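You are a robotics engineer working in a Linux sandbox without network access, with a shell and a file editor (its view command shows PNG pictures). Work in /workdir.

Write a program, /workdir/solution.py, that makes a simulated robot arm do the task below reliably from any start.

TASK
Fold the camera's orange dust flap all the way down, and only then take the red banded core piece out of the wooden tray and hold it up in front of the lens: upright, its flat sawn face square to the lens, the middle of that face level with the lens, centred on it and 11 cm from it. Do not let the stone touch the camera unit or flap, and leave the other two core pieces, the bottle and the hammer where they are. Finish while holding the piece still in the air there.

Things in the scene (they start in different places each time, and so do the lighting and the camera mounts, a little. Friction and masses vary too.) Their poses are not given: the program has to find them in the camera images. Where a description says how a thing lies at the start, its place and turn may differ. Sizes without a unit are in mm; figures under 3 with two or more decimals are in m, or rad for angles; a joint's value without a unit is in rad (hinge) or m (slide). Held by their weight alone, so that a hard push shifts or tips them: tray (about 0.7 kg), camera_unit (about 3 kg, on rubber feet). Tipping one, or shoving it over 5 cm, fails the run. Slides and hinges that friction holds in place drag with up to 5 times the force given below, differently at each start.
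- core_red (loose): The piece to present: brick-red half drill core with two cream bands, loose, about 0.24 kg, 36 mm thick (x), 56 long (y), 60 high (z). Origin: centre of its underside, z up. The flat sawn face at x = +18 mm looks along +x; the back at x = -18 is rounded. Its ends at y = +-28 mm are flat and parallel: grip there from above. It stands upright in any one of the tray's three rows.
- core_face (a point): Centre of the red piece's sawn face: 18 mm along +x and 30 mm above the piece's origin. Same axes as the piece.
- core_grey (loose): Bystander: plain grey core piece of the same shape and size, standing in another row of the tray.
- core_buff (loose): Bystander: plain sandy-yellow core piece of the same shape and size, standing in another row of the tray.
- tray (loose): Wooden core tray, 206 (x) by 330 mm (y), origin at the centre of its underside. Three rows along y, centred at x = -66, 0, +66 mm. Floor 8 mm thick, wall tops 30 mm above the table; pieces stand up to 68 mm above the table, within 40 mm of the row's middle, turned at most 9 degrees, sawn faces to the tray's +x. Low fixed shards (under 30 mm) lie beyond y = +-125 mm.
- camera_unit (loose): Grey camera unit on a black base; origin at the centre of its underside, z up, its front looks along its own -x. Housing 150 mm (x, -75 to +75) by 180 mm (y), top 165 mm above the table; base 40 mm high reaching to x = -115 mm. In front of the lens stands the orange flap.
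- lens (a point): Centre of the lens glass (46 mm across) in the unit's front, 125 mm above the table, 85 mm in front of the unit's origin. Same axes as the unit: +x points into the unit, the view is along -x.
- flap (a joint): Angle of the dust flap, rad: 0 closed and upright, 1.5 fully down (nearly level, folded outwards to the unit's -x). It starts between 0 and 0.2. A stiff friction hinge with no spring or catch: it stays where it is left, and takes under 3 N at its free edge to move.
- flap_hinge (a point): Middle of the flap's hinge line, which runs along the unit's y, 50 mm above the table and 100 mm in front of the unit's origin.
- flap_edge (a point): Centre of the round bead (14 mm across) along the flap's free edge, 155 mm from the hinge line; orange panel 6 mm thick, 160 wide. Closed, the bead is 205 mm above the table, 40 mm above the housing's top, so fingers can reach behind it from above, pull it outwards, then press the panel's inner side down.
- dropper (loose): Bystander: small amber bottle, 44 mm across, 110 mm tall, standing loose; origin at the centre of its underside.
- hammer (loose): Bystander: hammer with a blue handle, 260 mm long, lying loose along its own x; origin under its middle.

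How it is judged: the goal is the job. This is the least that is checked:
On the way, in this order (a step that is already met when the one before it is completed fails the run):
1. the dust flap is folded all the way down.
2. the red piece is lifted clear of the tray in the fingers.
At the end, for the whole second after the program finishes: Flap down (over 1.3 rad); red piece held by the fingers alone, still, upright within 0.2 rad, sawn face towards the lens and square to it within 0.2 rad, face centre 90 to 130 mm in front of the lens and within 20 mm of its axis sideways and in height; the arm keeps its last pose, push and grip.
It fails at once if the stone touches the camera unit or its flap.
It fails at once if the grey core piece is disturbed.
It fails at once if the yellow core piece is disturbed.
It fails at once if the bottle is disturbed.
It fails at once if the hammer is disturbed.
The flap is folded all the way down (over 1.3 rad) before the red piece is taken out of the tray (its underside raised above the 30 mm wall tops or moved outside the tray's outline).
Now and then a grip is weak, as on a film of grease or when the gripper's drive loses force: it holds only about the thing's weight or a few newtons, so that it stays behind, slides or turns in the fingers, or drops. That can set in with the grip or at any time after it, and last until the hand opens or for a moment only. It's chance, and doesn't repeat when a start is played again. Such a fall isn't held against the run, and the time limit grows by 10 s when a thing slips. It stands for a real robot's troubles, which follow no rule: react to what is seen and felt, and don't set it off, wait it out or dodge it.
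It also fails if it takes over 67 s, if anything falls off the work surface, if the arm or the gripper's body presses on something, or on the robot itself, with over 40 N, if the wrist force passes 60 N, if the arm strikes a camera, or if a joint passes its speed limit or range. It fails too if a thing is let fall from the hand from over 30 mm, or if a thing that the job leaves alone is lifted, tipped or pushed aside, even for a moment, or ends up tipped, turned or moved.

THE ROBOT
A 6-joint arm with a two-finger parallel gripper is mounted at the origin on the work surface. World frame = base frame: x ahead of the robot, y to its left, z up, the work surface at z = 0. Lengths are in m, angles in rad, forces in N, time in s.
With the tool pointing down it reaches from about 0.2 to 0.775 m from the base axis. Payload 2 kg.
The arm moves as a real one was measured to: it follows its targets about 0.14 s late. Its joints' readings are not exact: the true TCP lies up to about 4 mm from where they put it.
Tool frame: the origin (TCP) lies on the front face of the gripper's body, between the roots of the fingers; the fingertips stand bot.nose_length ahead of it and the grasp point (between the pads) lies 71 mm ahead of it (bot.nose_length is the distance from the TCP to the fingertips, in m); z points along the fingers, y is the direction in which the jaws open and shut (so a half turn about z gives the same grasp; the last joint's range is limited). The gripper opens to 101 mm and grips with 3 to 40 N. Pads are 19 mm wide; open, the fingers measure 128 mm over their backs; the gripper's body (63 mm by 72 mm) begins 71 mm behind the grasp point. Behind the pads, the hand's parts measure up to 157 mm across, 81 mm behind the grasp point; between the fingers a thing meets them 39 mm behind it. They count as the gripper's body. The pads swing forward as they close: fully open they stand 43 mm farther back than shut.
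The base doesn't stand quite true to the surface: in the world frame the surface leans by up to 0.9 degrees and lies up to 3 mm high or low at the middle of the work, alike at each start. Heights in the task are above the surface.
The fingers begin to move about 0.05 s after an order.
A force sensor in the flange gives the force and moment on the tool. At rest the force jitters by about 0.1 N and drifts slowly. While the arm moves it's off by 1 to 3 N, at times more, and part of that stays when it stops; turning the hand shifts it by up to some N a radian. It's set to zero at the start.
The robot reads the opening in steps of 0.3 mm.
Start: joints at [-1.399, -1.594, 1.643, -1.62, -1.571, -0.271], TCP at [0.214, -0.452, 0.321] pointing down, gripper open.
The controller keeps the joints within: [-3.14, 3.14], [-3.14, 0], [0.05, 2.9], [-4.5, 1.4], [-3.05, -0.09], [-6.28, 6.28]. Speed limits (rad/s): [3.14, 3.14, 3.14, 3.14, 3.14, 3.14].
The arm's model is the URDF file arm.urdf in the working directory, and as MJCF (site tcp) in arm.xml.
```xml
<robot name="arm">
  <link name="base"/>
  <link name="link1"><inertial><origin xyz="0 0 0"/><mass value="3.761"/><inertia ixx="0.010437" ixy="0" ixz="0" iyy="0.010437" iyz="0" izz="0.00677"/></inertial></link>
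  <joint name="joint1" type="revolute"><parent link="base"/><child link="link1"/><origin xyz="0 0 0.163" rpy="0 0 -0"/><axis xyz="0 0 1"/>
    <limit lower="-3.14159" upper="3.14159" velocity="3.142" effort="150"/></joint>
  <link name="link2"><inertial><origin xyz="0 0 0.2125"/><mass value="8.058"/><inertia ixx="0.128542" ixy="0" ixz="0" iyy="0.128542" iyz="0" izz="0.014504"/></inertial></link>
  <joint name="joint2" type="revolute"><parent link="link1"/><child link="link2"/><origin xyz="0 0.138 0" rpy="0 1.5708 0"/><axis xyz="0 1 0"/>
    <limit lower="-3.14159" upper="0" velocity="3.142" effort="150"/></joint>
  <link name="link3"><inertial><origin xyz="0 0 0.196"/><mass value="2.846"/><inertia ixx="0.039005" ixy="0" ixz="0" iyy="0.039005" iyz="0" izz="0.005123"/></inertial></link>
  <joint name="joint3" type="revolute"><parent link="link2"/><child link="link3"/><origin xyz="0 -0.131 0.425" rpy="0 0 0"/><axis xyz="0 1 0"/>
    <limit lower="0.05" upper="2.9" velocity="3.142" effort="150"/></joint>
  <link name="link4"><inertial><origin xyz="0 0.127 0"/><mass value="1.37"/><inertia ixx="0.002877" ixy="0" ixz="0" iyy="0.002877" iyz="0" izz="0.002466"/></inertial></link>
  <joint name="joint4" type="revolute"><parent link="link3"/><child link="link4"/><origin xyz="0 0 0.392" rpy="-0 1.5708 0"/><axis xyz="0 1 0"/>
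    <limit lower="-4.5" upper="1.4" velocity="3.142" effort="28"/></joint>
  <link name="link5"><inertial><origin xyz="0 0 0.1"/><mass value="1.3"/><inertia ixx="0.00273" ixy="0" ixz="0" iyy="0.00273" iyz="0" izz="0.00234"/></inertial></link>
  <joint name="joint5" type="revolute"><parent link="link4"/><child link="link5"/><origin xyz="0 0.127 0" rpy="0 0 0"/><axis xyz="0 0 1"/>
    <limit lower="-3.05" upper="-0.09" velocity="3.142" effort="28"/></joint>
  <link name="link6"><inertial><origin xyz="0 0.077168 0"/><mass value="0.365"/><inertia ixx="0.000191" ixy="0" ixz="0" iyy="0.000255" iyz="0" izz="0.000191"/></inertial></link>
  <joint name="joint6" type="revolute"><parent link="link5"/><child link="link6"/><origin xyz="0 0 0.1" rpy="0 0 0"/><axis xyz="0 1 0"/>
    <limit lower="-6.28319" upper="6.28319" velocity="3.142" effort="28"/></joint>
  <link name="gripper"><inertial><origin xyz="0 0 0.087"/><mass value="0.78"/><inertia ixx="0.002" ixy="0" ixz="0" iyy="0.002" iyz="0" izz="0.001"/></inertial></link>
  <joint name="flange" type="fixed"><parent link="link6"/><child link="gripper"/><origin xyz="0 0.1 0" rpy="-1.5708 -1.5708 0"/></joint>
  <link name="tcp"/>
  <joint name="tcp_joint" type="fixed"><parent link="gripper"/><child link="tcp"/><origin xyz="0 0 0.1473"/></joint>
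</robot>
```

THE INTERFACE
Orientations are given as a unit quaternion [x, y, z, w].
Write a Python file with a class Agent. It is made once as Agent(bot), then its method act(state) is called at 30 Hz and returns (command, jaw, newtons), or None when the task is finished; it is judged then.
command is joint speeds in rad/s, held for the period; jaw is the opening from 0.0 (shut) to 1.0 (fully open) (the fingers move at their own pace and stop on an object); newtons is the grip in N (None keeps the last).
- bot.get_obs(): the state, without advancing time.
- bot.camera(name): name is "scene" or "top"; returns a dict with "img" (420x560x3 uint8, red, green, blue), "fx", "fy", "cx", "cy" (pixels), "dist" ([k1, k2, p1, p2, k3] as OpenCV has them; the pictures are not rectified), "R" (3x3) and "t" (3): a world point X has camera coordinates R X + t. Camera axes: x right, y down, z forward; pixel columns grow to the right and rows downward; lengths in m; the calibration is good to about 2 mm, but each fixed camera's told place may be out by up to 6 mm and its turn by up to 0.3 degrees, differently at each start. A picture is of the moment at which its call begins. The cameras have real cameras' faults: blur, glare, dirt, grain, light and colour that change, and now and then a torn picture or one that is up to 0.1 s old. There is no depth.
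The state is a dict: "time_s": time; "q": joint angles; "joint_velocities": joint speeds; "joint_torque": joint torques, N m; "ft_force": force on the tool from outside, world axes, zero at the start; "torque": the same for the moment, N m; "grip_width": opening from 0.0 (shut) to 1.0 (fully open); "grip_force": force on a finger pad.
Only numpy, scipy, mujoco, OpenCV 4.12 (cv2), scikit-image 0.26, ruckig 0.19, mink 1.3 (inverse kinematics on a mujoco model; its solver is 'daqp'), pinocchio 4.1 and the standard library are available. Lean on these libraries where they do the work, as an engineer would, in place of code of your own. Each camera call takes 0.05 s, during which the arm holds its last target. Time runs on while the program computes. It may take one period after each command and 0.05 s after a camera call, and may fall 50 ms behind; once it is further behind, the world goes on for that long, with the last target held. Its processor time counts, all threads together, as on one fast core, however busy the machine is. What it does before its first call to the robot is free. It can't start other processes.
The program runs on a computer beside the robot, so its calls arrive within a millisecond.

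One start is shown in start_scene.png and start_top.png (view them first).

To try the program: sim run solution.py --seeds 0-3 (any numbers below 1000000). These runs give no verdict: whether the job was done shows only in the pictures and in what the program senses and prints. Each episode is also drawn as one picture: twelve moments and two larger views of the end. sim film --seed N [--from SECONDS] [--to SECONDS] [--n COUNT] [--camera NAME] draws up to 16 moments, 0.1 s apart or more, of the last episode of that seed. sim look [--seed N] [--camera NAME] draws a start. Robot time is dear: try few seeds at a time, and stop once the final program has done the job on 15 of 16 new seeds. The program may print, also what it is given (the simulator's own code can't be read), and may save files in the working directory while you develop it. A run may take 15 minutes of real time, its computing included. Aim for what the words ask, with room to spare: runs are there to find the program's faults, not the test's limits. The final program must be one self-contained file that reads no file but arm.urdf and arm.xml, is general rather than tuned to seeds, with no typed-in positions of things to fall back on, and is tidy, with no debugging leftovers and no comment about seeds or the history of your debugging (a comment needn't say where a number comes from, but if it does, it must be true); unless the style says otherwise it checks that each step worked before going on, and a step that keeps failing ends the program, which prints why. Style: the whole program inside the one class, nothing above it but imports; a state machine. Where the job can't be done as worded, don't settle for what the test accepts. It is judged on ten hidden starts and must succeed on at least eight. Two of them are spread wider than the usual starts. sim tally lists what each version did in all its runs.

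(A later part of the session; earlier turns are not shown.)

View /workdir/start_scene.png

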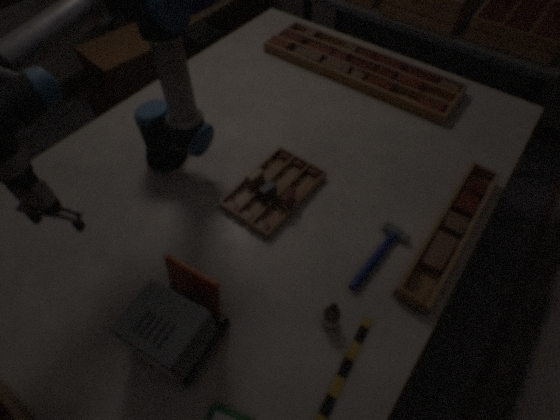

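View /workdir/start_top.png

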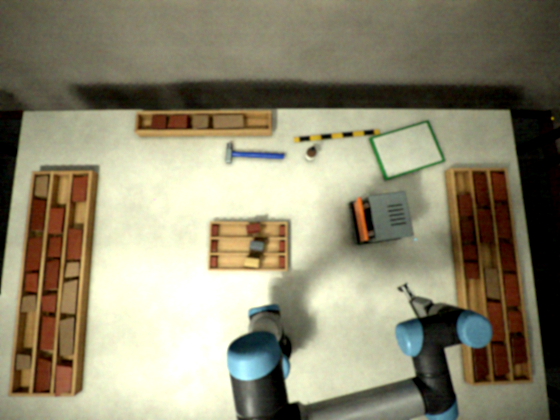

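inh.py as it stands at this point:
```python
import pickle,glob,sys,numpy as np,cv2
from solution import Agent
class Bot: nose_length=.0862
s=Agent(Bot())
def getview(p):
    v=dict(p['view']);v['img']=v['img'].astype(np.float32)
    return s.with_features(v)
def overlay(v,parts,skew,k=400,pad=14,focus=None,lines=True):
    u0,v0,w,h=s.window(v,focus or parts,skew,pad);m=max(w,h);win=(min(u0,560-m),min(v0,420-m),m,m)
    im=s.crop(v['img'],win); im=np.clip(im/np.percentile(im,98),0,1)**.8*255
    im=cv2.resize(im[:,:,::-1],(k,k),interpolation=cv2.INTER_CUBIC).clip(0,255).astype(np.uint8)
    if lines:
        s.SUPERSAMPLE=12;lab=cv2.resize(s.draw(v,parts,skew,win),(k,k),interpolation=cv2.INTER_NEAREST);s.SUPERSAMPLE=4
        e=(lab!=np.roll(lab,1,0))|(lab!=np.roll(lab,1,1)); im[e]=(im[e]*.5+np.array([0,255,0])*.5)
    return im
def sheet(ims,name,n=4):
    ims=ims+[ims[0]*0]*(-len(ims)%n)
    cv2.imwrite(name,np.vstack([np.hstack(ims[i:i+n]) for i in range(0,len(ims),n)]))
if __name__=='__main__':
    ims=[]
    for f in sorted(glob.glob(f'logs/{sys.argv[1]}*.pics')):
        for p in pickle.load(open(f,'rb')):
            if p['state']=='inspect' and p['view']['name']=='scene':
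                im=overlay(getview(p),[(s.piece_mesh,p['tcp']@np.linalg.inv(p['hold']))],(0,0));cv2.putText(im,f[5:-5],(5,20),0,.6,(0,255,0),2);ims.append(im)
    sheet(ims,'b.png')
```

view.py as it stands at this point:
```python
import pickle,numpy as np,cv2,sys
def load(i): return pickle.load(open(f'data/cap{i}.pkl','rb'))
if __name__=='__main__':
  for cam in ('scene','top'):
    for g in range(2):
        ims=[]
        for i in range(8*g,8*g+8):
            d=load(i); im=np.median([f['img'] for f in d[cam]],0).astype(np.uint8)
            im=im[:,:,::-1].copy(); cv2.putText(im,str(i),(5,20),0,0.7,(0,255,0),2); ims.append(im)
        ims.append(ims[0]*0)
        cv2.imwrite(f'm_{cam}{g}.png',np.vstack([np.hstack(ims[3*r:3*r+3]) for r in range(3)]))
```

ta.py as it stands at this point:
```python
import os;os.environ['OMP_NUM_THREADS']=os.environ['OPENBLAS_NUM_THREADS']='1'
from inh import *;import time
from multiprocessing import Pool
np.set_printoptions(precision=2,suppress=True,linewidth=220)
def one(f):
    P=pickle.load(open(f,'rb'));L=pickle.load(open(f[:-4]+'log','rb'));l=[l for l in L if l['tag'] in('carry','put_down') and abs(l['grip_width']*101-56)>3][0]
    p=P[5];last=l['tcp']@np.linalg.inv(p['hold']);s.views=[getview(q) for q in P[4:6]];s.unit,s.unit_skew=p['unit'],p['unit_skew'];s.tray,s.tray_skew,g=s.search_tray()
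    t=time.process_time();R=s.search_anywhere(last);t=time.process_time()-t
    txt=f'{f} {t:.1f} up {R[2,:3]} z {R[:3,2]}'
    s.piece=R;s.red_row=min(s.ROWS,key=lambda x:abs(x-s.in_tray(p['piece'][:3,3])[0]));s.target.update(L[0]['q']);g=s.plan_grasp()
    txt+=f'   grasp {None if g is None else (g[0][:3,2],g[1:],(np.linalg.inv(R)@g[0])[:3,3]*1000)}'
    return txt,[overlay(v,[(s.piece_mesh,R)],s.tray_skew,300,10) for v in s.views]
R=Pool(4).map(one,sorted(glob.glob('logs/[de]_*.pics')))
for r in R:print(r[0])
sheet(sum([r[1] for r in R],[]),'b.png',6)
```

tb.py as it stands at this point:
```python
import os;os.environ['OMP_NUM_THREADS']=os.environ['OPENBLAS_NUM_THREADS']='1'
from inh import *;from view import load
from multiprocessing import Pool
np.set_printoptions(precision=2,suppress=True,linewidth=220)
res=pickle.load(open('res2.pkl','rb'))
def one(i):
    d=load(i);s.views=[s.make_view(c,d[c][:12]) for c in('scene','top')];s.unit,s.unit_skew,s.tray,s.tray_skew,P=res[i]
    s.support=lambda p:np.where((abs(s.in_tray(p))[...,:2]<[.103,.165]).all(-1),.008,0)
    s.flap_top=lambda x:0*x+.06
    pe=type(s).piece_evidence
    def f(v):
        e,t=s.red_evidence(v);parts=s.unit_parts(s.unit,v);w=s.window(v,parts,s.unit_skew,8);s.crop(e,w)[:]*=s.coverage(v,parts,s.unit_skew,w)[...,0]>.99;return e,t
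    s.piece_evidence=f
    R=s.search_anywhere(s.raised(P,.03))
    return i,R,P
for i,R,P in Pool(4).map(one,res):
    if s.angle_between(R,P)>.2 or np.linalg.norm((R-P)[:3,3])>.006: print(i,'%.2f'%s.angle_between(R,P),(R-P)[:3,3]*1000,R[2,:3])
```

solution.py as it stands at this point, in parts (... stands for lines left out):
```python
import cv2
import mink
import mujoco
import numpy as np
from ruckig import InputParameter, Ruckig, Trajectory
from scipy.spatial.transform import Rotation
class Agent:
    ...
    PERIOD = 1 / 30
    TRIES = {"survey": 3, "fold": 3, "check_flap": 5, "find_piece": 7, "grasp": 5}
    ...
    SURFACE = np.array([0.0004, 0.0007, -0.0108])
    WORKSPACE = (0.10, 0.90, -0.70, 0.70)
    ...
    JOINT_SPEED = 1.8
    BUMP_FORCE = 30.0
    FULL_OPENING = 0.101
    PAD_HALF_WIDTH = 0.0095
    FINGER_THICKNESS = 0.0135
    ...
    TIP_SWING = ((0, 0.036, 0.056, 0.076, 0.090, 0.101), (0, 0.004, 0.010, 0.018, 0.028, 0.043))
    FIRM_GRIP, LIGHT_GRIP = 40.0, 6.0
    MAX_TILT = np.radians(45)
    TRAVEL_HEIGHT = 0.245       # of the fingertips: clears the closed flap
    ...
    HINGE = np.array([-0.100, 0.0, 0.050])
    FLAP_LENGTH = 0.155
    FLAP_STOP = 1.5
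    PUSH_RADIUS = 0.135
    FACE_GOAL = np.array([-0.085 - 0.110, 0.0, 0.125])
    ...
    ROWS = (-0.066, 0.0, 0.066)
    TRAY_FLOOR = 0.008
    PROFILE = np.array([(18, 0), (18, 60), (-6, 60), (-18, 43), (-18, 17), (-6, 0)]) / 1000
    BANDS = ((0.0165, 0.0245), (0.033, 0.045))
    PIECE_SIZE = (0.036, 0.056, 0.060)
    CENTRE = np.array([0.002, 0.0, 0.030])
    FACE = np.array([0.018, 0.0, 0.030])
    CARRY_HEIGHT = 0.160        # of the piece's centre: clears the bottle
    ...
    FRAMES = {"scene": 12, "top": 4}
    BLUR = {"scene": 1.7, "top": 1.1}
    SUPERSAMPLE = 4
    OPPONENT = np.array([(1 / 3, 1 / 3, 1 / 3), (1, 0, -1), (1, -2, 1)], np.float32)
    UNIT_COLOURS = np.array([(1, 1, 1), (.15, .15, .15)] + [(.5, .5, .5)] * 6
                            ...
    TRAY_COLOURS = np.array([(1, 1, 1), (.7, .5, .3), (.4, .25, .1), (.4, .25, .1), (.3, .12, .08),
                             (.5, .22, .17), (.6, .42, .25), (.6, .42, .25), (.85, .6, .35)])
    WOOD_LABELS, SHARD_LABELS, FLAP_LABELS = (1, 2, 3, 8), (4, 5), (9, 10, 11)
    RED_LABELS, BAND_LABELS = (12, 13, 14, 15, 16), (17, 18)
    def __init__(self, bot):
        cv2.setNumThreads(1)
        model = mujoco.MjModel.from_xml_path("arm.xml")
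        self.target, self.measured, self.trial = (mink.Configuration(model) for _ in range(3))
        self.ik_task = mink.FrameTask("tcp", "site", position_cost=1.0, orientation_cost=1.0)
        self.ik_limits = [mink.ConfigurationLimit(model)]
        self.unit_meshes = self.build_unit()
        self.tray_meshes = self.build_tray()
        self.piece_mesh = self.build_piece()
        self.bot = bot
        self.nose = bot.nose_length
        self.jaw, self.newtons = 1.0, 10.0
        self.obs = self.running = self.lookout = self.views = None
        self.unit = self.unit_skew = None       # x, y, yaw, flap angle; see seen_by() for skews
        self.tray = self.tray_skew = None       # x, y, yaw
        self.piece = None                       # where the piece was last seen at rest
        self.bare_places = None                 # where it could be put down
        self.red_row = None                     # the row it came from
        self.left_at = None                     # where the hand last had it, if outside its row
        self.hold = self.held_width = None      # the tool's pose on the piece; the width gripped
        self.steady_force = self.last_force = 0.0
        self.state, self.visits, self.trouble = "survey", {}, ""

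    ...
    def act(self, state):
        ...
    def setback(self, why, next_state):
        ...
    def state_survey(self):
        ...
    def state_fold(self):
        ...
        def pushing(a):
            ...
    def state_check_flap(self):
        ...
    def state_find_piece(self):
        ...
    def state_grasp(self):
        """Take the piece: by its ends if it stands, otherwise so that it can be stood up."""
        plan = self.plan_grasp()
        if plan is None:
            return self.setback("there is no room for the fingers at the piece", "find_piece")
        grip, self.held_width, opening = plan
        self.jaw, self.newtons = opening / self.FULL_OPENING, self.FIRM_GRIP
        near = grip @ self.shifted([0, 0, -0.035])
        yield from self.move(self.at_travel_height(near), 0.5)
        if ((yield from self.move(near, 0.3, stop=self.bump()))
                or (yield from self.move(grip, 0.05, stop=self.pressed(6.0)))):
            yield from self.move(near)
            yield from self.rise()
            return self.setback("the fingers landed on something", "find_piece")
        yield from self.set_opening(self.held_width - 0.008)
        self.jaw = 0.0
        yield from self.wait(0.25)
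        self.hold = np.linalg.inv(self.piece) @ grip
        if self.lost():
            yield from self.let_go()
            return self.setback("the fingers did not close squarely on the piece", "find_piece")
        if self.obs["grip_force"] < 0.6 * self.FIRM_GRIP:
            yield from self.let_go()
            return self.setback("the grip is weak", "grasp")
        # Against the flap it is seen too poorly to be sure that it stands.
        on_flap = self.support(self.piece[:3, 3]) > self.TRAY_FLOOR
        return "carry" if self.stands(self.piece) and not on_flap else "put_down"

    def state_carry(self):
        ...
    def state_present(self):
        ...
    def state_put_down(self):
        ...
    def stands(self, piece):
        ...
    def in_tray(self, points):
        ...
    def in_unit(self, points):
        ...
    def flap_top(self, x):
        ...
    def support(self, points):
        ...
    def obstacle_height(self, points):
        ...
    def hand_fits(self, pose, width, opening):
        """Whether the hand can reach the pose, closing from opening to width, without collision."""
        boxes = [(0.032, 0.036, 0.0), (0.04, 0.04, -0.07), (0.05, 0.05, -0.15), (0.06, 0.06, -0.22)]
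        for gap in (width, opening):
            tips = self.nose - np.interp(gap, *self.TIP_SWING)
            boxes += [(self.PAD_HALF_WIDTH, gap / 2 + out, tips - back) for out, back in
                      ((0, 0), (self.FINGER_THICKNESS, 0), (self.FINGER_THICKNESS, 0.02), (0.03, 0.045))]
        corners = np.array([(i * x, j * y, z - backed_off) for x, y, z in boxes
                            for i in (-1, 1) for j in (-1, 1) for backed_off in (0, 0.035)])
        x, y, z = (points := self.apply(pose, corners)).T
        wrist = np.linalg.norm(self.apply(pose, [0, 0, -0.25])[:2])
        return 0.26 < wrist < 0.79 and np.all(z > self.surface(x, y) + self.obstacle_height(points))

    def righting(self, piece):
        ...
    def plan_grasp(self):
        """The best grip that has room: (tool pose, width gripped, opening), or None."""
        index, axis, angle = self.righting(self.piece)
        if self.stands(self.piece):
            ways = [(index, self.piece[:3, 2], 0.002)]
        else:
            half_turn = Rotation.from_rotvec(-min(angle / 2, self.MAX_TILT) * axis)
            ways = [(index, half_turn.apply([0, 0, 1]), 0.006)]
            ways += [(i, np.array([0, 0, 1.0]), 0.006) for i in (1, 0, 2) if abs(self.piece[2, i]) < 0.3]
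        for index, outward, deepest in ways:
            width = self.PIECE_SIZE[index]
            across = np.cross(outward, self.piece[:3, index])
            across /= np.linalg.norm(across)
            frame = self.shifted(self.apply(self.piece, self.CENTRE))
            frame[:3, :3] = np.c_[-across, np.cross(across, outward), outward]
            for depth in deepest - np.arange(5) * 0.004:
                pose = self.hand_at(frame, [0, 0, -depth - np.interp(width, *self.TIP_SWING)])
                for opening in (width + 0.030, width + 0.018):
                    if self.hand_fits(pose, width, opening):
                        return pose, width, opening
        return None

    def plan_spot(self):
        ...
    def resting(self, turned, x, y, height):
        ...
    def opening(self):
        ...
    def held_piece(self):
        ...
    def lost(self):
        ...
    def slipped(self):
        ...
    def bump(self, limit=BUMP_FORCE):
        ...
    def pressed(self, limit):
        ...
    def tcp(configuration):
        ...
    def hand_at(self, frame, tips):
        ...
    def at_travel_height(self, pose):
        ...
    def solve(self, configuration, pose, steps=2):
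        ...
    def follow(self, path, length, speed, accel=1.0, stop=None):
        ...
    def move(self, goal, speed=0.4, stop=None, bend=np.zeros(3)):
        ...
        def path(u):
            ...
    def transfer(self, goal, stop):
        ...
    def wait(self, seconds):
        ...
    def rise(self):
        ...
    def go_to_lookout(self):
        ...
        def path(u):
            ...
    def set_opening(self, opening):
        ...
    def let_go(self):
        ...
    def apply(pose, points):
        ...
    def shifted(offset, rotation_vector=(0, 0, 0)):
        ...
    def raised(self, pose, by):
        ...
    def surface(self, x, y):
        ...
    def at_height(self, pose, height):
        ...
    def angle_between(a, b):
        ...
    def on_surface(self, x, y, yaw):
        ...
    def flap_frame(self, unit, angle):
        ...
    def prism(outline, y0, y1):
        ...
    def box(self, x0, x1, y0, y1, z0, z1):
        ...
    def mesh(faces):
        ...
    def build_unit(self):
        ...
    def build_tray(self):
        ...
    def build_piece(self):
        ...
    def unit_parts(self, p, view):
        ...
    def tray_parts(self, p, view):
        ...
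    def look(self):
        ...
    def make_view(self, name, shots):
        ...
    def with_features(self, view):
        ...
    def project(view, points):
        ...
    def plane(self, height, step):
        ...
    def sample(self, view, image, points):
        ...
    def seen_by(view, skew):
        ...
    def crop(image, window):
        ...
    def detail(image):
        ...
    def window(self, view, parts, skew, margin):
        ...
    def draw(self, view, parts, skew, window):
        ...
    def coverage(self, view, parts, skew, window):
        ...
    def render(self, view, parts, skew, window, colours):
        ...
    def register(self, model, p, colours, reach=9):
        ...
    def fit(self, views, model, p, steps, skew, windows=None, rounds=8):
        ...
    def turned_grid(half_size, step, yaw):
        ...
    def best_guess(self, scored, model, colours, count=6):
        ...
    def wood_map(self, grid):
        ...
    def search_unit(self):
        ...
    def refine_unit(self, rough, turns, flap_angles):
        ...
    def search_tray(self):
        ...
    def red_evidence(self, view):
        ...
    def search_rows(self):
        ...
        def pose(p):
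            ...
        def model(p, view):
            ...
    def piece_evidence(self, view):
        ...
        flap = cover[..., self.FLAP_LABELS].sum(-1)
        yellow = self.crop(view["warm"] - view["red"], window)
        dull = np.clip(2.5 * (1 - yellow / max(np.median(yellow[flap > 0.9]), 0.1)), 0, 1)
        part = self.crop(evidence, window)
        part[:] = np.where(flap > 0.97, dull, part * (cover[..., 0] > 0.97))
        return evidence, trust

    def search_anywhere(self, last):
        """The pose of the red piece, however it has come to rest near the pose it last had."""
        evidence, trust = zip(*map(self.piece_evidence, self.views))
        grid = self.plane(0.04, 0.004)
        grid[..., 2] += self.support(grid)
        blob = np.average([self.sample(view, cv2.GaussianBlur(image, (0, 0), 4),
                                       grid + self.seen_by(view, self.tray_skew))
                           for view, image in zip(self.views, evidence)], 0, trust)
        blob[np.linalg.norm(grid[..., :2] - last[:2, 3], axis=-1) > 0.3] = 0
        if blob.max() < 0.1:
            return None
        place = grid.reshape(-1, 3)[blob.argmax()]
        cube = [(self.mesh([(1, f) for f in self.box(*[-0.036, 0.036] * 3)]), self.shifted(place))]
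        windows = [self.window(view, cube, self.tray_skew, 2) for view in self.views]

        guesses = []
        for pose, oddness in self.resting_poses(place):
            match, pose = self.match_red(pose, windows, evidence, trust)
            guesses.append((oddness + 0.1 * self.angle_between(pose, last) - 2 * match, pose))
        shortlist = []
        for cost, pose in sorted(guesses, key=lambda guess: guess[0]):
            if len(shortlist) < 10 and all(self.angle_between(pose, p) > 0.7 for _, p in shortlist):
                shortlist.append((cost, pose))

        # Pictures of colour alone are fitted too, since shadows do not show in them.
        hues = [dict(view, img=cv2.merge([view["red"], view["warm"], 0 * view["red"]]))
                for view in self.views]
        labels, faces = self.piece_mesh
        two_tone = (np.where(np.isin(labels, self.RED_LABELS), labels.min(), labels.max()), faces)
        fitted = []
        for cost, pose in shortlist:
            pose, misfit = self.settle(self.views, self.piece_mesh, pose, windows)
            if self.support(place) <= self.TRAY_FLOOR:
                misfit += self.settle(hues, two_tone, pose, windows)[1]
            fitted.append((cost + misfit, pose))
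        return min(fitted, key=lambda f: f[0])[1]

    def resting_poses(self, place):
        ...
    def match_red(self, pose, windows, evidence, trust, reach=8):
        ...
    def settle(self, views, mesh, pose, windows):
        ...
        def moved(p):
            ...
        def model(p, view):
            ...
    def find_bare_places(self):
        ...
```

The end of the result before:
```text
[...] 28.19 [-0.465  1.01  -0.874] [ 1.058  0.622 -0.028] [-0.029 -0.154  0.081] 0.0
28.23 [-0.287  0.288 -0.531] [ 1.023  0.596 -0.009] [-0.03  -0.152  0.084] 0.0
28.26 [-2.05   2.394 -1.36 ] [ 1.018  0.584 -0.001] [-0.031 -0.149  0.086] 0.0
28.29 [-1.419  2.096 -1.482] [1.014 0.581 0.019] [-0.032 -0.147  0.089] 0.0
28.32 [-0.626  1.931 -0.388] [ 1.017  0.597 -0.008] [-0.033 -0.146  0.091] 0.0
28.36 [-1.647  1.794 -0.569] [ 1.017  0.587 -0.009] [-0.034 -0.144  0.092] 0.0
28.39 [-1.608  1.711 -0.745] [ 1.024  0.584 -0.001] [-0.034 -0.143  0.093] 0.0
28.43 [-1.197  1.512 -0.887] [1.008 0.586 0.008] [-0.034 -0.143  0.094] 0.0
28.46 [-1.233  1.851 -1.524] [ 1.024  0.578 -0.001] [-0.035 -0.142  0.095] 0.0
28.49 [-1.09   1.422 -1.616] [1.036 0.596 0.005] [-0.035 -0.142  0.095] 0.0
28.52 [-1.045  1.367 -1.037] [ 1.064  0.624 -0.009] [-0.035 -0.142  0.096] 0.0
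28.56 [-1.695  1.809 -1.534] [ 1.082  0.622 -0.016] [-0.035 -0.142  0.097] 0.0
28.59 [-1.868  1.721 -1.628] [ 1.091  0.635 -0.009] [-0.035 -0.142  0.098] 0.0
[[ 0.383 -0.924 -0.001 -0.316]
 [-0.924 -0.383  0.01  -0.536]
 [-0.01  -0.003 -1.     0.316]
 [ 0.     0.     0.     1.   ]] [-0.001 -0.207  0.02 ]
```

```bash
cd /workdir; python - <<'E'
s=open('solution.py').read()
def rep(a,b,n=1):
    global s
    assert a in s,a
    s=s.replace(a,b)
a=s.index("        boxes = [(0.032");b=s.index("        wrist = np.linalg.norm")
s=s[:a]+'''        # Cross-sections along the tool's z: half sizes in x and y, and z.
        sections = [(0.032, 0.036, 0.0), (0.04, 0.04, -0.07), (0.05, 0.05, -0.15), (0.06, 0.06, -0.22)]
        for gap in (width, opening):
            tips = self.nose - np.interp(gap, *self.TIP_SWING)
            sections += [(self.PAD_HALF_WIDTH, gap / 2 + out, tips) for out in (0, self.FINGER_THICKNESS)]
            sections += [(0.012, gap / 2 + 0.03, tips - 0.045)]
        points = self.apply(pose, [(i * x, j * y, z - on_the_way) for x, y, z in sections
                                   for i in (-1, 1) for j in (-1, 1)
                                   for on_the_way in np.arange(0, 0.06, 0.003)])
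        x, y, z = points.T
'''+s[b:]
rep('''            ways = [(index, half_turn.apply([0, 0, 1]), 0.006)]
''','''            ways = [] if self.bumped else [(index, half_turn.apply([0, 0, 1]), 0.006)]
''')
rep('''        if ((yield from self.move(near, 0.3, stop=self.bump()))
                or (yield from self.move(grip, 0.05, stop=self.pressed(6.0)))):
''','''        self.bumped = ((yield from self.move(near, 0.3, stop=self.bump()))
                       or (yield from self.move(grip, 0.05, stop=self.pressed(6.0))))
        if self.bumped:
''')
rep('''        self.steady_force = self.last_force = 0.0
''','''        self.bumped = False                     # whether the last reach for it hit something
        self.steady_force = self.last_force = 0.0
''')
open('solution.py','w').write(s)
E
sed -n 1,520p solution.py
```

```text
import cv2
import mink
import mujoco
import numpy as np
from ruckig import InputParameter, Ruckig, Trajectory
from scipy.spatial.transform import Rotation


class Agent:
    """Folds the camera unit's flap down, then holds the red core piece up to the lens.

    A state machine: each state is a generator that yields once per control period and
    returns the name of the next state. Things are found by drawing their known shapes
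    into both camera views and adjusting the poses until drawing and picture agree.
    Poses are 4x4 matrices; units are m, rad, N and s.
    """

    PERIOD = 1 / 30
    TRIES = {"survey": 3, "fold": 3, "check_flap": 5, "find_piece": 7, "grasp": 5}

    # The work surface is z = a + b x + c y, as measured by touching it with the fingertips.
    SURFACE = np.array([0.0004, 0.0007, -0.0108])
    WORKSPACE = (0.10, 0.90, -0.70, 0.70)

    # Arm and hand.
    JOINT_SPEED = 1.8
    BUMP_FORCE = 30.0
    FULL_OPENING = 0.101
    PAD_HALF_WIDTH = 0.0095
    FINGER_THICKNESS = 0.0135
    # Openings, and roughly how far back the fingertips have swung at each.
    TIP_SWING = ((0, 0.036, 0.056, 0.076, 0.090, 0.101), (0, 0.004, 0.010, 0.018, 0.028, 0.043))
    FIRM_GRIP, LIGHT_GRIP = 40.0, 6.0
    MAX_TILT = np.radians(45)
    TRAVEL_HEIGHT = 0.245       # of the fingertips: clears the closed flap

    # Camera unit.
    HINGE = np.array([-0.100, 0.0, 0.050])
    FLAP_LENGTH = 0.155
    FLAP_STOP = 1.5
    PUSH_RADIUS = 0.135
    FACE_GOAL = np.array([-0.085 - 0.110, 0.0, 0.125])

    # Tray and piece.
    ROWS = (-0.066, 0.0, 0.066)
    TRAY_FLOOR = 0.008
    PROFILE = np.array([(18, 0), (18, 60), (-6, 60), (-18, 43), (-18, 17), (-6, 0)]) / 1000
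    BANDS = ((0.0165, 0.0245), (0.033, 0.045))
    PIECE_SIZE = (0.036, 0.056, 0.060)
    CENTRE = np.array([0.002, 0.0, 0.030])
    FACE = np.array([0.018, 0.0, 0.030])
    CARRY_HEIGHT = 0.160        # of the piece's centre: clears the bottle

    # Pictures. Colours are rough, relative to the table's, and indexed by face label.
    FRAMES = {"scene": 12, "top": 4}
    BLUR = {"scene": 1.7, "top": 1.1}
    SUPERSAMPLE = 4
    OPPONENT = np.array([(1 / 3, 1 / 3, 1 / 3), (1, 0, -1), (1, -2, 1)], np.float32)
    UNIT_COLOURS = np.array([(1, 1, 1), (.15, .15, .15)] + [(.5, .5, .5)] * 6
                            + [(.15, .15, .15), (.85, .4, .2), (.85, .4, .2), (1, .45, .2)])
    TRAY_COLOURS = np.array([(1, 1, 1), (.7, .5, .3), (.4, .25, .1), (.4, .25, .1), (.3, .12, .08),
                             (.5, .22, .17), (.6, .42, .25), (.6, .42, .25), (.85, .6, .35)])
    WOOD_LABELS, SHARD_LABELS, FLAP_LABELS = (1, 2, 3, 8), (4, 5), (9, 10, 11)
    RED_LABELS, BAND_LABELS = (12, 13, 14, 15, 16), (17, 18)

    def __init__(self, bot):
        cv2.setNumThreads(1)
        model = mujoco.MjModel.from_xml_path("arm.xml")
        self.target, self.measured, self.trial = (mink.Configuration(model) for _ in range(3))
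        self.ik_task = mink.FrameTask("tcp", "site", position_cost=1.0, orientation_cost=1.0)
        self.ik_limits = [mink.ConfigurationLimit(model)]
        self.unit_meshes = self.build_unit()
        self.tray_meshes = self.build_tray()
        self.piece_mesh = self.build_piece()
        self.bot = bot
        self.nose = bot.nose_length
        self.jaw, self.newtons = 1.0, 10.0
        self.obs = self.running = self.lookout = self.views = None
        self.unit = self.unit_skew = None       # x, y, yaw, flap angle; see seen_by() for skews
        self.tray = self.tray_skew = None       # x, y, yaw
        self.piece = None                       # where the piece was last seen at rest
        self.bare_places = None                 # where it could be put down
        self.red_row = None                     # the row it came from
        self.left_at = None                     # where the hand last had it, if outside its row
        self.hold = self.held_width = None      # the tool's pose on the piece; the width gripped
        self.bumped = False                     # whether the last reach for it hit something
        self.steady_force = self.last_force = 0.0
        self.state, self.visits, self.trouble = "survey", {}, ""

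    # ------------------------------------------------------------------ state machine

    def act(self, state):
        self.obs = state
        self.measured.update(state["q"])
        if self.lookout is None:
            self.target.update(state["q"])
            self.lookout = self.target.q
        before = self.target.q
        while self.state not in ("done", "failed"):
            if self.running is None:
                self.visits[self.state] = self.visits.get(self.state, 0) + 1
                if self.visits[self.state] > self.TRIES.get(self.state, np.inf):
                    self.state = "failed"
                    break
                self.running = getattr(self, "state_" + self.state)()
            try:
                next(self.running)
                return (self.target.q - before) / self.PERIOD, self.jaw, self.newtons
            except StopIteration as end:
                self.state, self.running = end.value, None
        print("Done." if self.state == "done" else f"Giving up: {self.trouble}.")
        return None

    def setback(self, why, next_state):
        print(f"{self.obs['time_s']:.1f} s, {self.state}: {why}")
        self.trouble = why
        return next_state

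    def state_survey(self):
        """Find the camera unit and the angle of its flap."""
        yield from self.go_to_lookout()
        self.views = self.look()
        self.unit, self.unit_skew, good = self.search_unit()
        return "fold" if good else self.setback("the camera unit was not recognised", "survey")

    def state_fold(self):
        """Put the shut fingers behind the flap and sweep it round its hinge onto the stop."""
        unit, angle = self.on_surface(*self.unit[:3]), self.unit[3]

        def pushing(a):
            corner = self.apply(self.flap_frame(np.eye(4), a), [0.003, 0, self.PUSH_RADIUS])
            return self.hand_at(unit, corner + [self.PAD_HALF_WIDTH, 0, 0])

        self.jaw, self.newtons = 0.0, 20.0
        start, end = min(angle + 0.1, self.FLAP_STOP - 0.1), self.FLAP_STOP - 0.05
        behind = pushing(start - 0.3)
        yield from self.move(self.at_travel_height(behind))
        stopped = (
            (yield from self.move(behind, 0.12, stop=self.bump(8.0)))
            or (yield from self.move(pushing(start), 0.04, stop=self.bump()))
            or (yield from self.follow(lambda u: pushing(start + u * (end - start)),
                                       self.PUSH_RADIUS * (end - start), 0.08, 0.25, self.bump())))
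        if not stopped:
            yield from self.wait(0.1)
            yield from self.move(pushing(self.FLAP_STOP + 0.07), 0.006, stop=self.pressed(4.0))
        yield from self.rise()
        return self.setback("the fingers met resistance", "check_flap") if stopped else "check_flap"

    def state_check_flap(self):
        """See that the flap is down, and where the unit stands now."""
        self.jaw = 0.8
        yield from self.go_to_lookout()
        self.views = self.look()
        unit, skew, good = self.refine_unit(self.unit, (0,), np.arange(0, 1.51, 0.15))
        if not good:
            return self.setback("the camera unit was not recognised", "check_flap")
        self.unit, self.unit_skew = unit, skew
        if unit[3] < self.FLAP_STOP - 0.1:
            return self.setback(f"the flap stands at {unit[3]:.2f} rad", "fold")
        return "find_piece"

    def state_find_piece(self):
        """Find the tray and the red piece."""
        if self.views is None:
            yield from self.go_to_lookout()
            self.views = self.look()
        tray, skew, good = self.search_tray()
        if good:
            self.tray, self.tray_skew = tray, skew
        if self.tray is None:
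            piece = None
        elif self.left_at is None:
            piece = self.search_rows()
        else:
            piece = self.search_anywhere(self.left_at)
        self.bare_places, self.views = self.find_bare_places(), None
        if piece is None:
            missing = "the tray" if self.tray is None else "the red piece"
            return self.setback(missing + " was not recognised", "find_piece")
        self.piece = piece
        if self.red_row is None:
            self.red_row = min(self.ROWS, key=lambda x: abs(x - self.in_tray(piece[:3, 3])[0]))
        return "grasp"

    def state_grasp(self):
        """Take the piece: by its ends if it stands, otherwise so that it can be stood up."""
        plan = self.plan_grasp()
        if plan is None:
            return self.setback("there is no room for the fingers at the piece", "find_piece")
        grip, self.held_width, opening = plan
        self.jaw, self.newtons = opening / self.FULL_OPENING, self.FIRM_GRIP
        near = grip @ self.shifted([0, 0, -0.035])
        yield from self.move(self.at_travel_height(near), 0.5)
        self.bumped = ((yield from self.move(near, 0.3, stop=self.bump()))
                       or (yield from self.move(grip, 0.05, stop=self.pressed(6.0))))
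        if self.bumped:
            yield from self.move(near)
            yield from self.rise()
            return self.setback("the fingers landed on something", "find_piece")
        yield from self.set_opening(self.held_width - 0.008)
        self.jaw = 0.0
        yield from self.wait(0.25)
        self.hold = np.linalg.inv(self.piece) @ grip
        if self.lost():
            yield from self.let_go()
            return self.setback("the fingers did not close squarely on the piece", "find_piece")
        if self.obs["grip_force"] < 0.6 * self.FIRM_GRIP:
            yield from self.let_go()
            return self.setback("the grip is weak", "grasp")
        # Against the flap it is seen too poorly to be sure that it stands.
        on_flap = self.support(self.piece[:3, 3]) > self.TRAY_FLOOR
        return "carry" if self.stands(self.piece) and not on_flap else "put_down"

    def state_carry(self):
        """Lift the piece and bring it in front of the lens, feeling for a slip all the way."""
        goal = self.on_surface(*self.unit[:3]) @ self.shifted(self.FACE_GOAL - self.FACE)
        self.steady_force = self.last_force = self.obs["grip_force"]
        if ((yield from self.transfer(goal, self.slipped))
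                or (yield from self.move(goal @ self.hold, 0.1, stop=self.slipped))):
            return self.setback("the piece slipped", "put_down")
        return "present"

    def state_present(self):
        """Let the arm come to rest, with the piece still firmly held."""
        for _ in self.wait(0.5):
            if self.slipped():
                return self.setback("the piece slipped", "put_down")
            yield
        return "done"

    def state_put_down(self):
        """Stand the piece down to grip it afresh: back in its row, or else on the bare table."""
        back_in_row = self.left_at is None
        spot = self.piece if back_in_row else self.plan_spot()
        yield from self.wait(0.2)
        if np.linalg.norm((self.held_piece() - spot)[:2, 3]) > 0.005:
            yield from self.transfer(spot, self.lost)
        slack = 0.032 if self.stands(self.piece) else 0.015    # how much lower it may hang
        if self.held_piece()[2, 3] > spot[2, 3] + slack:
            yield from self.move(self.raised(spot, slack) @ self.hold, 0.2, stop=self.lost)
        if self.lost():
            self.left_at = self.held_piece()
            yield from self.let_go()
            return self.setback("the piece fell from the fingers", "find_piece")
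        # A light grip lets the piece yield and level itself as it meets the floor.
        self.newtons = self.LIGHT_GRIP
        yield from self.wait(0.15)
        yield from self.move(self.raised(spot, -0.001) @ self.hold, 0.02, stop=self.pressed(15.0))
        yield from self.wait(0.15)
        self.left_at = None if back_in_row and not self.lost() else spot
        yield from self.let_go()
        return "find_piece"

    # ------------------------------------------------------------------ planning

    def stands(self, piece):
        return piece[2, 2] > 0.98

    def in_tray(self, points):
        return self.apply(np.linalg.inv(self.on_surface(*self.tray)), points)

    def in_unit(self, points):
        return self.apply(np.linalg.inv(self.on_surface(*self.unit[:3])), points)

    def flap_top(self, x):
        """Height of the folded flap's upper side at the unit's x."""
        return self.HINGE[2] + 0.003 + (self.HINGE[0] - x) / np.tan(self.unit[3])

    def support(self, points):
        """Height above the table of what a thing at each point would rest on."""
        (tx, ty, _), (ux, uy, _) = (np.moveaxis(f(points), -1, 0) for f in (self.in_tray, self.in_unit))
        return np.select([(abs(ux + 0.18) < 0.08) & (abs(uy) < 0.08),
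                          (abs(tx) < 0.103) & (abs(ty) < 0.165)], [self.flap_top(ux), self.TRAY_FLOOR])

    def obstacle_height(self, points):
        """Height at each point of the unit, the flap, the tray or where the other pieces stand."""
        (tx, ty, _), (ux, uy, _) = (np.moveaxis(f(points), -1, 0) for f in (self.in_tray, self.in_unit))
        others = np.any([abs(tx - row) < 0.032 for row in self.ROWS if row != self.red_row], 0)
        return np.select([(abs(ux + 0.01) < 0.095) & (abs(uy) < 0.1),
                          others & (abs(ty) < 0.078),
                          (abs(ux + 0.18) < 0.087) & (abs(uy) < 0.085),
                          (abs(tx) < 0.107) & (abs(ty) < 0.169)],
                         [0.175, 0.072, self.flap_top(ux) + 0.005, 0.033], 0.005)

    def hand_fits(self, pose, width, opening):
        """Whether the hand can reach the pose, closing from opening to width, without collision."""
        # Cross-sections along the tool's z: half sizes in x and y, and z.
        sections = [(0.032, 0.036, 0.0), (0.04, 0.04, -0.07), (0.05, 0.05, -0.15), (0.06, 0.06, -0.22)]
        for gap in (width, opening):
            tips = self.nose - np.interp(gap, *self.TIP_SWING)
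            sections += [(self.PAD_HALF_WIDTH, gap / 2 + out, tips) for out in (0, self.FINGER_THICKNESS)]
            sections += [(0.012, gap / 2 + 0.03, tips - 0.045)]
        points = self.apply(pose, [(i * x, j * y, z - on_the_way) for x, y, z in sections
                                   for i in (-1, 1) for j in (-1, 1)
                                   for on_the_way in np.arange(0, 0.06, 0.003)])
        x, y, z = points.T
        wrist = np.linalg.norm(self.apply(pose, [0, 0, -0.25])[:2])
        return 0.26 < wrist < 0.79 and np.all(z > self.surface(x, y) + self.obstacle_height(points))

    def righting(self, piece):
        """The level axis (0 or 1, the piece's own) to turn it upright about, that axis, the angle."""
        up = piece[2, :3]
        index = int(abs(up[0]) >= abs(up[1]) or abs(up[2]) > 0.98)
        sense = 1.0 if np.cross(piece[:3, 2], [0, 0, 1]) @ piece[:3, index] >= 0 else -1.0
        return index, sense * piece[:3, index], np.arccos(np.clip(up[2], -1, 1))

    def plan_grasp(self):
        """The best grip that has room: (tool pose, width gripped, opening), or None."""
        index, axis, angle = self.righting(self.piece)
        if self.stands(self.piece):
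            ways = [(index, self.piece[:3, 2], 0.002)]
        else:
            half_turn = Rotation.from_rotvec(-min(angle / 2, self.MAX_TILT) * axis)
            ways = [] if self.bumped else [(index, half_turn.apply([0, 0, 1]), 0.006)]
            ways += [(i, np.array([0, 0, 1.0]), 0.006) for i in (1, 0, 2) if abs(self.piece[2, i]) < 0.3]
        for index, outward, deepest in ways:
            width = self.PIECE_SIZE[index]
            across = np.cross(outward, self.piece[:3, index])
            across /= np.linalg.norm(across)
            frame = self.shifted(self.apply(self.piece, self.CENTRE))
            frame[:3, :3] = np.c_[-across, np.cross(across, outward), outward]
            for depth in deepest - np.arange(5) * 0.004:
                pose = self.hand_at(frame, [0, 0, -depth - np.interp(width, *self.TIP_SWING)])
                for opening in (width + 0.030, width + 0.018):
                    if self.hand_fits(pose, width, opening):
                        return pose, width, opening
        return None

    def plan_spot(self):
        """A pose for the held piece on bare table: upright if the hand can tilt that far."""
        _, axis, angle = self.righting(self.piece)
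        turned = self.piece
        for turn in (angle, np.pi / 2) if angle > np.pi / 2 + 0.2 else (angle,):
            trial = self.shifted(0, turn * axis) @ self.piece
            if (trial @ self.hold)[2, 2] < -np.cos(self.MAX_TILT + 0.15):
                turned = trial
                break
        options = []
        for x, y in self.bare_places:
            for yaw in np.arange(-3, 4) * 0.6:
                spot = self.resting(self.shifted(0, [0, 0, yaw]) @ turned, x, y, 0.0)
                if self.hand_fits(spot @ self.hold, self.held_width, self.held_width + 0.03):
                    options.append((np.linalg.norm((spot - self.held_piece())[:2, 3]) + 0.1 * abs(yaw), spot))
        return min(options, key=lambda option: option[0])[1] if options else self.piece

    def resting(self, turned, x, y, height):
        """The piece, turned as given, with its centre over (x, y) and its lowest point at a height."""
        pose = self.shifted(0)
        pose[:3, :3] = turned[:3, :3]
        lowest = self.apply(pose, self.piece_mesh[1])[..., 2].min()
        pose[:3, 3] = *([x, y] - self.apply(pose, self.CENTRE)[:2]), self.surface(x, y) + height - lowest
        return pose

    # ------------------------------------------------------------------ feeling

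    def opening(self):
        return self.obs["grip_width"] * self.FULL_OPENING

    def held_piece(self):
        return self.tcp(self.target) @ np.linalg.inv(self.hold)

    def lost(self):
        return abs(self.opening() - self.held_width) > 0.004

    def slipped(self):
        """The force on the pads is very steady in the air, unless the piece moves between them."""
        force = self.obs["grip_force"]
        jump, self.last_force = abs(force - self.last_force), force
        height = (self.tcp(self.measured) @ np.linalg.inv(self.hold) - self.piece)[2, 3]
        return (self.lost() or abs(force - self.steady_force) > 8.0
                or (height > 0.006 and jump > 0.3))

    def bump(self, limit=BUMP_FORCE):
        """A test for the wrist force having changed by more than the limit from now."""
        start = self.obs["ft_force"].copy()
        return lambda: np.linalg.norm(self.obs["ft_force"] - start) > limit

    def pressed(self, limit):
        """A test for the upward force on the hand having grown by the limit from now."""
        start = self.obs["ft_force"][2]
        return lambda: self.obs["ft_force"][2] - start > limit

    # ------------------------------------------------------------------ moving

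    @staticmethod
    def tcp(configuration):
        return configuration.get_transform_frame_to_world("tcp", "site").as_matrix()

    def hand_at(self, frame, tips):
        """Tool pose pointing down a frame's z, jaws along its y, needing the lesser wrist turn."""
        pose = frame @ self.shifted(np.add(tips, [0, 0, self.nose])) @ np.diag([1.0, -1, -1, 1])
        if pose[:3, 0] @ self.tcp(self.target)[:3, 0] < 0:
            pose = pose @ np.diag([-1.0, -1, 1, 1])
        return pose

    def at_travel_height(self, pose):
        return self.at_height(pose, self.TRAVEL_HEIGHT + self.nose)

    def solve(self, configuration, pose, steps=2):
        self.ik_task.set_target(mink.SE3.from_matrix(pose))
        for _ in range(steps):
            step = mink.solve_ik(configuration, [self.ik_task], 1.0, "daqp", damping=1e-6,
                                 limits=self.ik_limits)
            configuration.integrate_inplace(step, 1.0)

    def follow(self, path, length, speed, accel=1.0, stop=None):
        """Run along path(0..1), within the joints' speeds. Returns whether stop() ended it."""
        self.trial.update(self.target.q)
        for u in np.linspace(0, 1, 9)[1:]:
            before = self.trial.q
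            self.solve(self.trial, path(u))
            turn = np.abs(self.trial.q - before).max() + 1e-9
            speed = min(speed, self.JOINT_SPEED * length / 8 / turn)
        order, timing = InputParameter(1), Trajectory(1)
        order.target_position, order.max_velocity = [length], [speed]
        order.max_acceleration, order.max_jerk = [accel], [8 * accel]
        Ruckig(1).calculate(order, timing)
        for t in np.arange(self.PERIOD, timing.duration + self.PERIOD, self.PERIOD):
            if stop and stop():
                return True
            self.solve(self.target, path(timing.at_time(min(t, timing.duration))[0][0] / length))
            yield
        return False

    def move(self, goal, speed=0.4, stop=None, bend=np.zeros(3)):
        """Move the tool in a line, bowed out by bend at halfway. Returns whether stop() ended it."""
        start = self.tcp(self.target)
        turn = Rotation.from_matrix(goal[:3, :3] @ start[:3, :3].T).as_rotvec()
        way = goal[:3, 3] - start[:3, 3]

        def path(u):
            pose = self.shifted(start[:3, 3] + u * way + 4 * u * (1 - u) * bend)
            pose[:3, :3] = Rotation.from_rotvec(u * turn).as_matrix() @ start[:3, :3]
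            return pose

        length = max(np.linalg.norm(way) + np.linalg.norm(bend), 0.2 * np.linalg.norm(turn), 1e-5)
        return (yield from self.follow(path, length, speed, 1.0, stop))

    def transfer(self, goal, stop):
        """Lift the held piece and bring it above a goal. Returns whether stop() ended it."""
        start = self.held_piece()
        x, y, _ = self.in_unit(np.linspace(start[:3, 3], goal[:3, 3], 20)).T
        height = self.CARRY_HEIGHT
        if np.any((abs(x) < 0.17) & (abs(y) < 0.18)):
            height += 0.065
        ends = [self.raised(pose, self.surface(*pose[:2, 3]) + height - self.apply(pose, self.CENTRE)[2])
                for pose in (start, goal)]
        bend = np.zeros(3)
        if self.left_at is None:
            # Keep over the piece's own row, so that it would not fall on the other pieces.
            along_row = self.on_surface(*self.tray)[:3, 1]
            half_way = (start[:3, 3] + goal[:3, 3]) / 2 - self.piece[:3, 3]
            bend[:2] = ((half_way @ along_row) * along_row - half_way)[:2] / 2
        return ((yield from self.move(ends[0] @ self.hold, 0.2, stop))
                or (yield from self.move(ends[1] @ self.hold, 0.3, stop, bend)))

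    def wait(self, seconds):
        for _ in range(round(seconds / self.PERIOD)):
            yield

    def rise(self):
        yield from self.move(self.at_travel_height(self.tcp(self.target)))

    def go_to_lookout(self):
        """Return to the starting pose, where the arm hides nothing from the cameras."""
        start = self.target.q
        way = self.lookout - start
        posed = mink.Configuration(self.target.model)

        def path(u):
            posed.update(start + u * way)
            return self.tcp(posed)

        if np.abs(way).max() > 0.01:
            yield from self.follow(path, np.abs(way).max(), 1.4, 3.0)
            yield from self.wait(0.2)

    def set_opening(self, opening):
        """Move the fingers gently to an opening."""
        now = self.opening()
        for value in np.linspace(now, opening, 2 + int(abs(opening - now) / 0.05 / self.PERIOD)):
            self.jaw = value / self.FULL_OPENING
            yield

    def let_go(self):
        if self.opening() > self.held_width - 0.004:
            yield from self.set_opening(self.opening() + 0.018)
            yield from self.wait(0.1)
            yield from self.move(self.tcp(self.target) @ self.shifted([0, 0, -0.035]))
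        yield from self.rise()
        self.jaw = 0.8

    # ------------------------------------------------------------------ geometry

    @staticmethod
    def apply(pose, points):
        return np.asarray(points) @ pose[:3, :3].T + pose[:3, 3]

    @staticmethod
    def shifted(offset, rotation_vector=(0, 0, 0)):
        pose = np.eye(4)
        pose[:3, :3] = Rotation.from_rotvec(rotation_vector).as_matrix()
        pose[:3, 3] = offset
        return pose

    def raised(self, pose, by):
        return self.shifted([0, 0, by]) @ pose

    def surface(self, x, y):
        return self.SURFACE[0] + self.SURFACE[1] * x + self.SURFACE[2] * y

    def at_height(self, pose, height):
        return self.raised(pose, self.surface(*pose[:2, 3]) + height - pose[2, 3])

    @staticmethod
    def angle_between(a, b):
        return Rotation.from_matrix(a[:3, :3] @ b[:3, :3].T).magnitude()

    def on_surface(self, x, y, yaw):
        lean = [self.SURFACE[2], -self.SURFACE[1], 0]
```

```bash
cd /workdir; python - <<'E'
s=open('solution.py').read()
def rep(a,b,n=1):
    global s
    assert a in s,a
    s=s.replace(a,b)
rep("JOINT_SPEED = 1.8\n","JOINT_SPEED, MAX_JOINT_SPEED = 1.8, 2.5\n")
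rep('''position_cost=1.0, orientation_cost=1.0)''','''1.0, 1.0, lm_damping=0.05)''')
rep('''        self.left_at = None                     # where the hand last had it, if outside its row
''','''        self.left_at = None                     # where the hand last had it
        self.set_down = False                   # whether it was set down there, or fell
''')
rep('''        self.steady_force = self.last_force = 0.0
''','''        self.felt_stop = False                  # whether the fingers felt the flap reach its stop
        self.steady_force = self.last_force = self.last_touch = 0.0
''')
rep('''        self.measured.update(state["q"])
''','''        self.measured.update(state["q"])
        if state["grip_force"] > 0.3:
            self.last_touch = state["time_s"]
''')
rep('''        if not stopped:
            yield from self.wait(0.1)
            yield from self.move(pushing(self.FLAP_STOP + 0.07), 0.006, stop=self.pressed(4.0))
''','''        self.felt_stop = False
        if not stopped:
            yield from self.wait(0.1)
            self.felt_stop = yield from self.move(pushing(self.FLAP_STOP + 0.07), 0.006,
                                                  stop=self.pressed(4.0))
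''')
rep('''        if unit[3] < self.FLAP_STOP - 0.1:
            return self.setback(f"the flap stands at {unit[3]:.2f} rad", "fold")
''','''        if unit[3] < self.FLAP_STOP - (0.18 if self.felt_stop else 0.06):
            return self.setback(f"the flap stands at {unit[3]:.2f} rad", "fold")
        self.unit[3] = self.FLAP_STOP
''')
rep("self.search_anywhere(self.left_at)","self.search_anywhere(self.left_at, 0.4 if self.set_down else 0.1)")
rep('''    def search_anywhere(self, last):
        """The pose of the red piece, however it has come to rest near the pose it last had."""''','''    def search_anywhere(self, last, turn_cost):
        """The pose of the red piece, however it has come to rest near the pose it last had.

        turn_cost is how much each radian of turn from that pose counts against a guess.
        """''')
rep("oddness + 0.1 * self.angle_between","oddness + turn_cost * self.angle_between")
rep('''        if self.lost():
            yield from self.let_go()
            return self.setback("the fingers did not''','''        self.left_at, self.set_down = self.piece, True
        if abs(self.opening() - self.held_width) > 0.004:
            self.set_down = False
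            yield from self.let_go()
            return self.setback("the fingers did not''')
rep('''        goal = self.on_surface(*self.unit[:3]) @ self.shifted(self.FACE_GOAL - self.FACE)
        self.steady''','''        goal = self.presented()
        self.steady''')
rep('''            yield
        return "done"
''','''            yield
        miss = np.linalg.norm((self.tcp(self.measured) - self.presented() @ self.hold)[:3, 3])
        return "done" if miss < 0.004 else self.setback("the arm cannot reach the lens", "failed")
''')
rep('''        back_in_row = self.left_at is None
        spot = self.piece if back_in_row else self.plan_spot()
        yield from self.wait(0.2)
''','''        yield from self.wait(0.25)
        spot = self.piece if self.from_row() or self.lost() else self.plan_spot()
''')
rep("            self.left_at = self.held_piece()\n","            self.left_at, self.set_down = self.held_piece(), False\n")
rep("        self.left_at = None if back_in_row and not self.lost() else spot\n","        self.left_at, self.set_down = spot, not self.lost()\n")
rep('''        if self.left_at is None:
            # Keep over''','''        if self.from_row():
            # Keep over''')
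rep('''    def stands(self, piece):
        return piece[2, 2] > 0.98
''','''    def presented(self):
        """The pose the piece is to have in the end."""
        return self.on_surface(*self.unit[:3]) @ self.shifted(self.FACE_GOAL - self.FACE)

    def stands(self, piece):
        return piece[2, 2] > 0.98

    def from_row(self):
        """Whether the piece was last seen standing in its row of the tray."""
        x, y, _ = self.in_tray(self.piece[:3, 3])
        return self.stands(self.piece) and abs(x - self.red_row) < 0.015 and abs(y) < 0.115
''')
rep("        return abs(self.opening() - self.held_width) > 0.004\n",'''        """Whether the pads have felt nothing for a while."""
        return self.obs["time_s"] - self.last_touch > 0.15
''')
rep('''        return (self.lost() or abs(force - self.steady_force) > 8.0
                or (height > 0.006 and jump > 0.3))''','''        return abs(force - self.steady_force) > 8.0 or (height > 0.006 and jump > 0.3)''')
rep('''        if self.opening() > self.held_width - 0.004:
            yield from self.set_opening(self.opening() + 0.018)''','''        if not self.lost():
            yield from self.set_opening(min(self.opening() + 0.018, self.FULL_OPENING))''')
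rep('''        return self.at_height(pose, self.TRAVEL_HEIGHT + self.nose)
''','''        """The pose moved up to travel height, which has to be lower at the end of the arm's reach."""
        height = np.interp(np.linalg.norm(pose[:2, 3]), (0.80, 0.85), (self.TRAVEL_HEIGHT, 0.15))
        return self.at_height(pose, height + self.nose)
''')
rep("0.26 < wrist < 0.79","0.26 < wrist < 0.85")
rep('''            self.solve(self.target, path(timing.at_time(min(t, timing.duration))[0][0] / length))
            yield
''','''            before = self.target.q
            self.solve(self.target, path(timing.at_time(min(t, timing.duration))[0][0] / length))
            step = self.target.q - before
            self.target.update(before + step / max(1, abs(step).max() / self.PERIOD / self.MAX_JOINT_SPEED))
            yield
''')
open('solution.py','w').write(s)
for f in('ta.py','tb.py'):
    t=open(f).read().replace("search_anywhere(last)","search_anywhere(last,.1)").replace("s.raised(P,.03))","s.raised(P,.03),.1)");open(f,'w').write(t)
E
cat > tf.py <<'E'
import os;os.environ['OMP_NUM_THREADS']=os.environ['OPENBLAS_NUM_THREADS']='1'
from inh import *;from view import load
from multiprocessing import Pool
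res=pickle.load(open('res2.pkl','rb'))
def one(i):
    d=load(i);s.views=[s.make_view(c,d[c][:12]) for c in('scene','top')];s.unit,s.unit_skew,s.tray,s.tray_skew,_=res[i];P=s.search_rows()
    W=[s.window(v,[(s.piece_mesh,P)],s.tray_skew,5) for v in s.views];F=P@s.shifted([.004,0,0],[0,0,np.pi])
    hues=[dict(v,img=cv2.merge([v['red'],v['warm'],0*v['red']])) for v in s.views];l,f=s.piece_mesh;tt=(np.where(l<17,12,18),f)
    return s.settle(s.views,s.piece_mesh,F,W)[1]-s.settle(s.views,s.piece_mesh,P,W)[1],s.settle(hues,tt,F,W)[1]-s.settle(hues,tt,P,W)[1]
R=np.array(Pool(4).map(one,res));np.set_printoptions(precision=2,suppress=True,linewidth=200);print(np.sort(R[:,0]));print(np.sort(R.sum(1)))
E
python tf.py; python - <<'E'
from inh import *
o=[];m=[]
for f in sorted(glob.glob('logs/*.log')):
    L=[l for l in pickle.load(open(f,'rb')) if l['tag']=='fold'];p=L[np.argmin([l['tcp'][2,3] for l in L])]['tcp'];o.append(round(float(p[2,3]-.0862-s.surface(*p[:2,3]))*1000,1))
    P=pickle.load(open(f[:-3]+'pics','rb'));s.views=[getview(p) for p in P[2:4]];m.append(round(s.register(s.unit_parts,np.r_[P[2]['unit'][:3],1.5],s.UNIT_COLOURS)[0],2))
print(sorted(o));print(sorted(m))
E
```

```text
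[-0.37 -0.22 -0.14 -0.11 -0.04 -0.02 -0.01 -0.    0.06  0.11  0.12  0.12  0.14  0.14  0.16  0.17  0.21  0.22  0.22  0.25  0.27  0.32  0.32  0.33  0.35  0.35  0.35  0.37  0.43  0.46  0.46  0.48  0.48
  0.49  0.51  0.51  0.52  0.62  0.63  0.63  0.64  0.68  0.69  0.72  0.72  0.72  0.78  0.79  0.82  0.83  0.87  0.89  0.97  1.07  1.24  1.67]
[-0.26  0.45  0.75  0.78  0.8   0.81  0.92  0.96  1.01  1.05  1.09  1.13  1.13  1.17  1.17  1.17  1.24  1.26  1.31  1.33  1.35  1.36  1.44  1.45  1.5   1.54  1.59  1.62  1.67  1.69  1.72  1.77  1.81
  1.84  1.86  1.97  2.    2.06  2.07  2.08  2.13  2.13  2.18  2.18  2.18  2.22  2.26  2.31  2.55  2.64  2.69  2.79  3.2   3.38  3.41  3.67]
[61.7, 61.8, 61.8, 61.9, 61.9, 61.9, 61.9, 61.9, 61.9, 61.9, 62.0, 62.0, 62.0, 62.0, 62.0, 62.0, 62.1, 62.1, 62.1, 62.2, 62.2, 62.2, 62.2, 62.2, 62.3, 62.3, 62.3, 62.4]
[0.51, 0.54, 0.55, 0.55, 0.59, 0.59, 0.61, 0.61, 0.62, 0.62, 0.62, 0.63, 0.63, 0.65, 0.65, 0.66, 0.66, 0.66, 0.67, 0.67, 0.67, 0.68, 0.68, 0.68, 0.69, 0.69, 0.71, 0.73]
```

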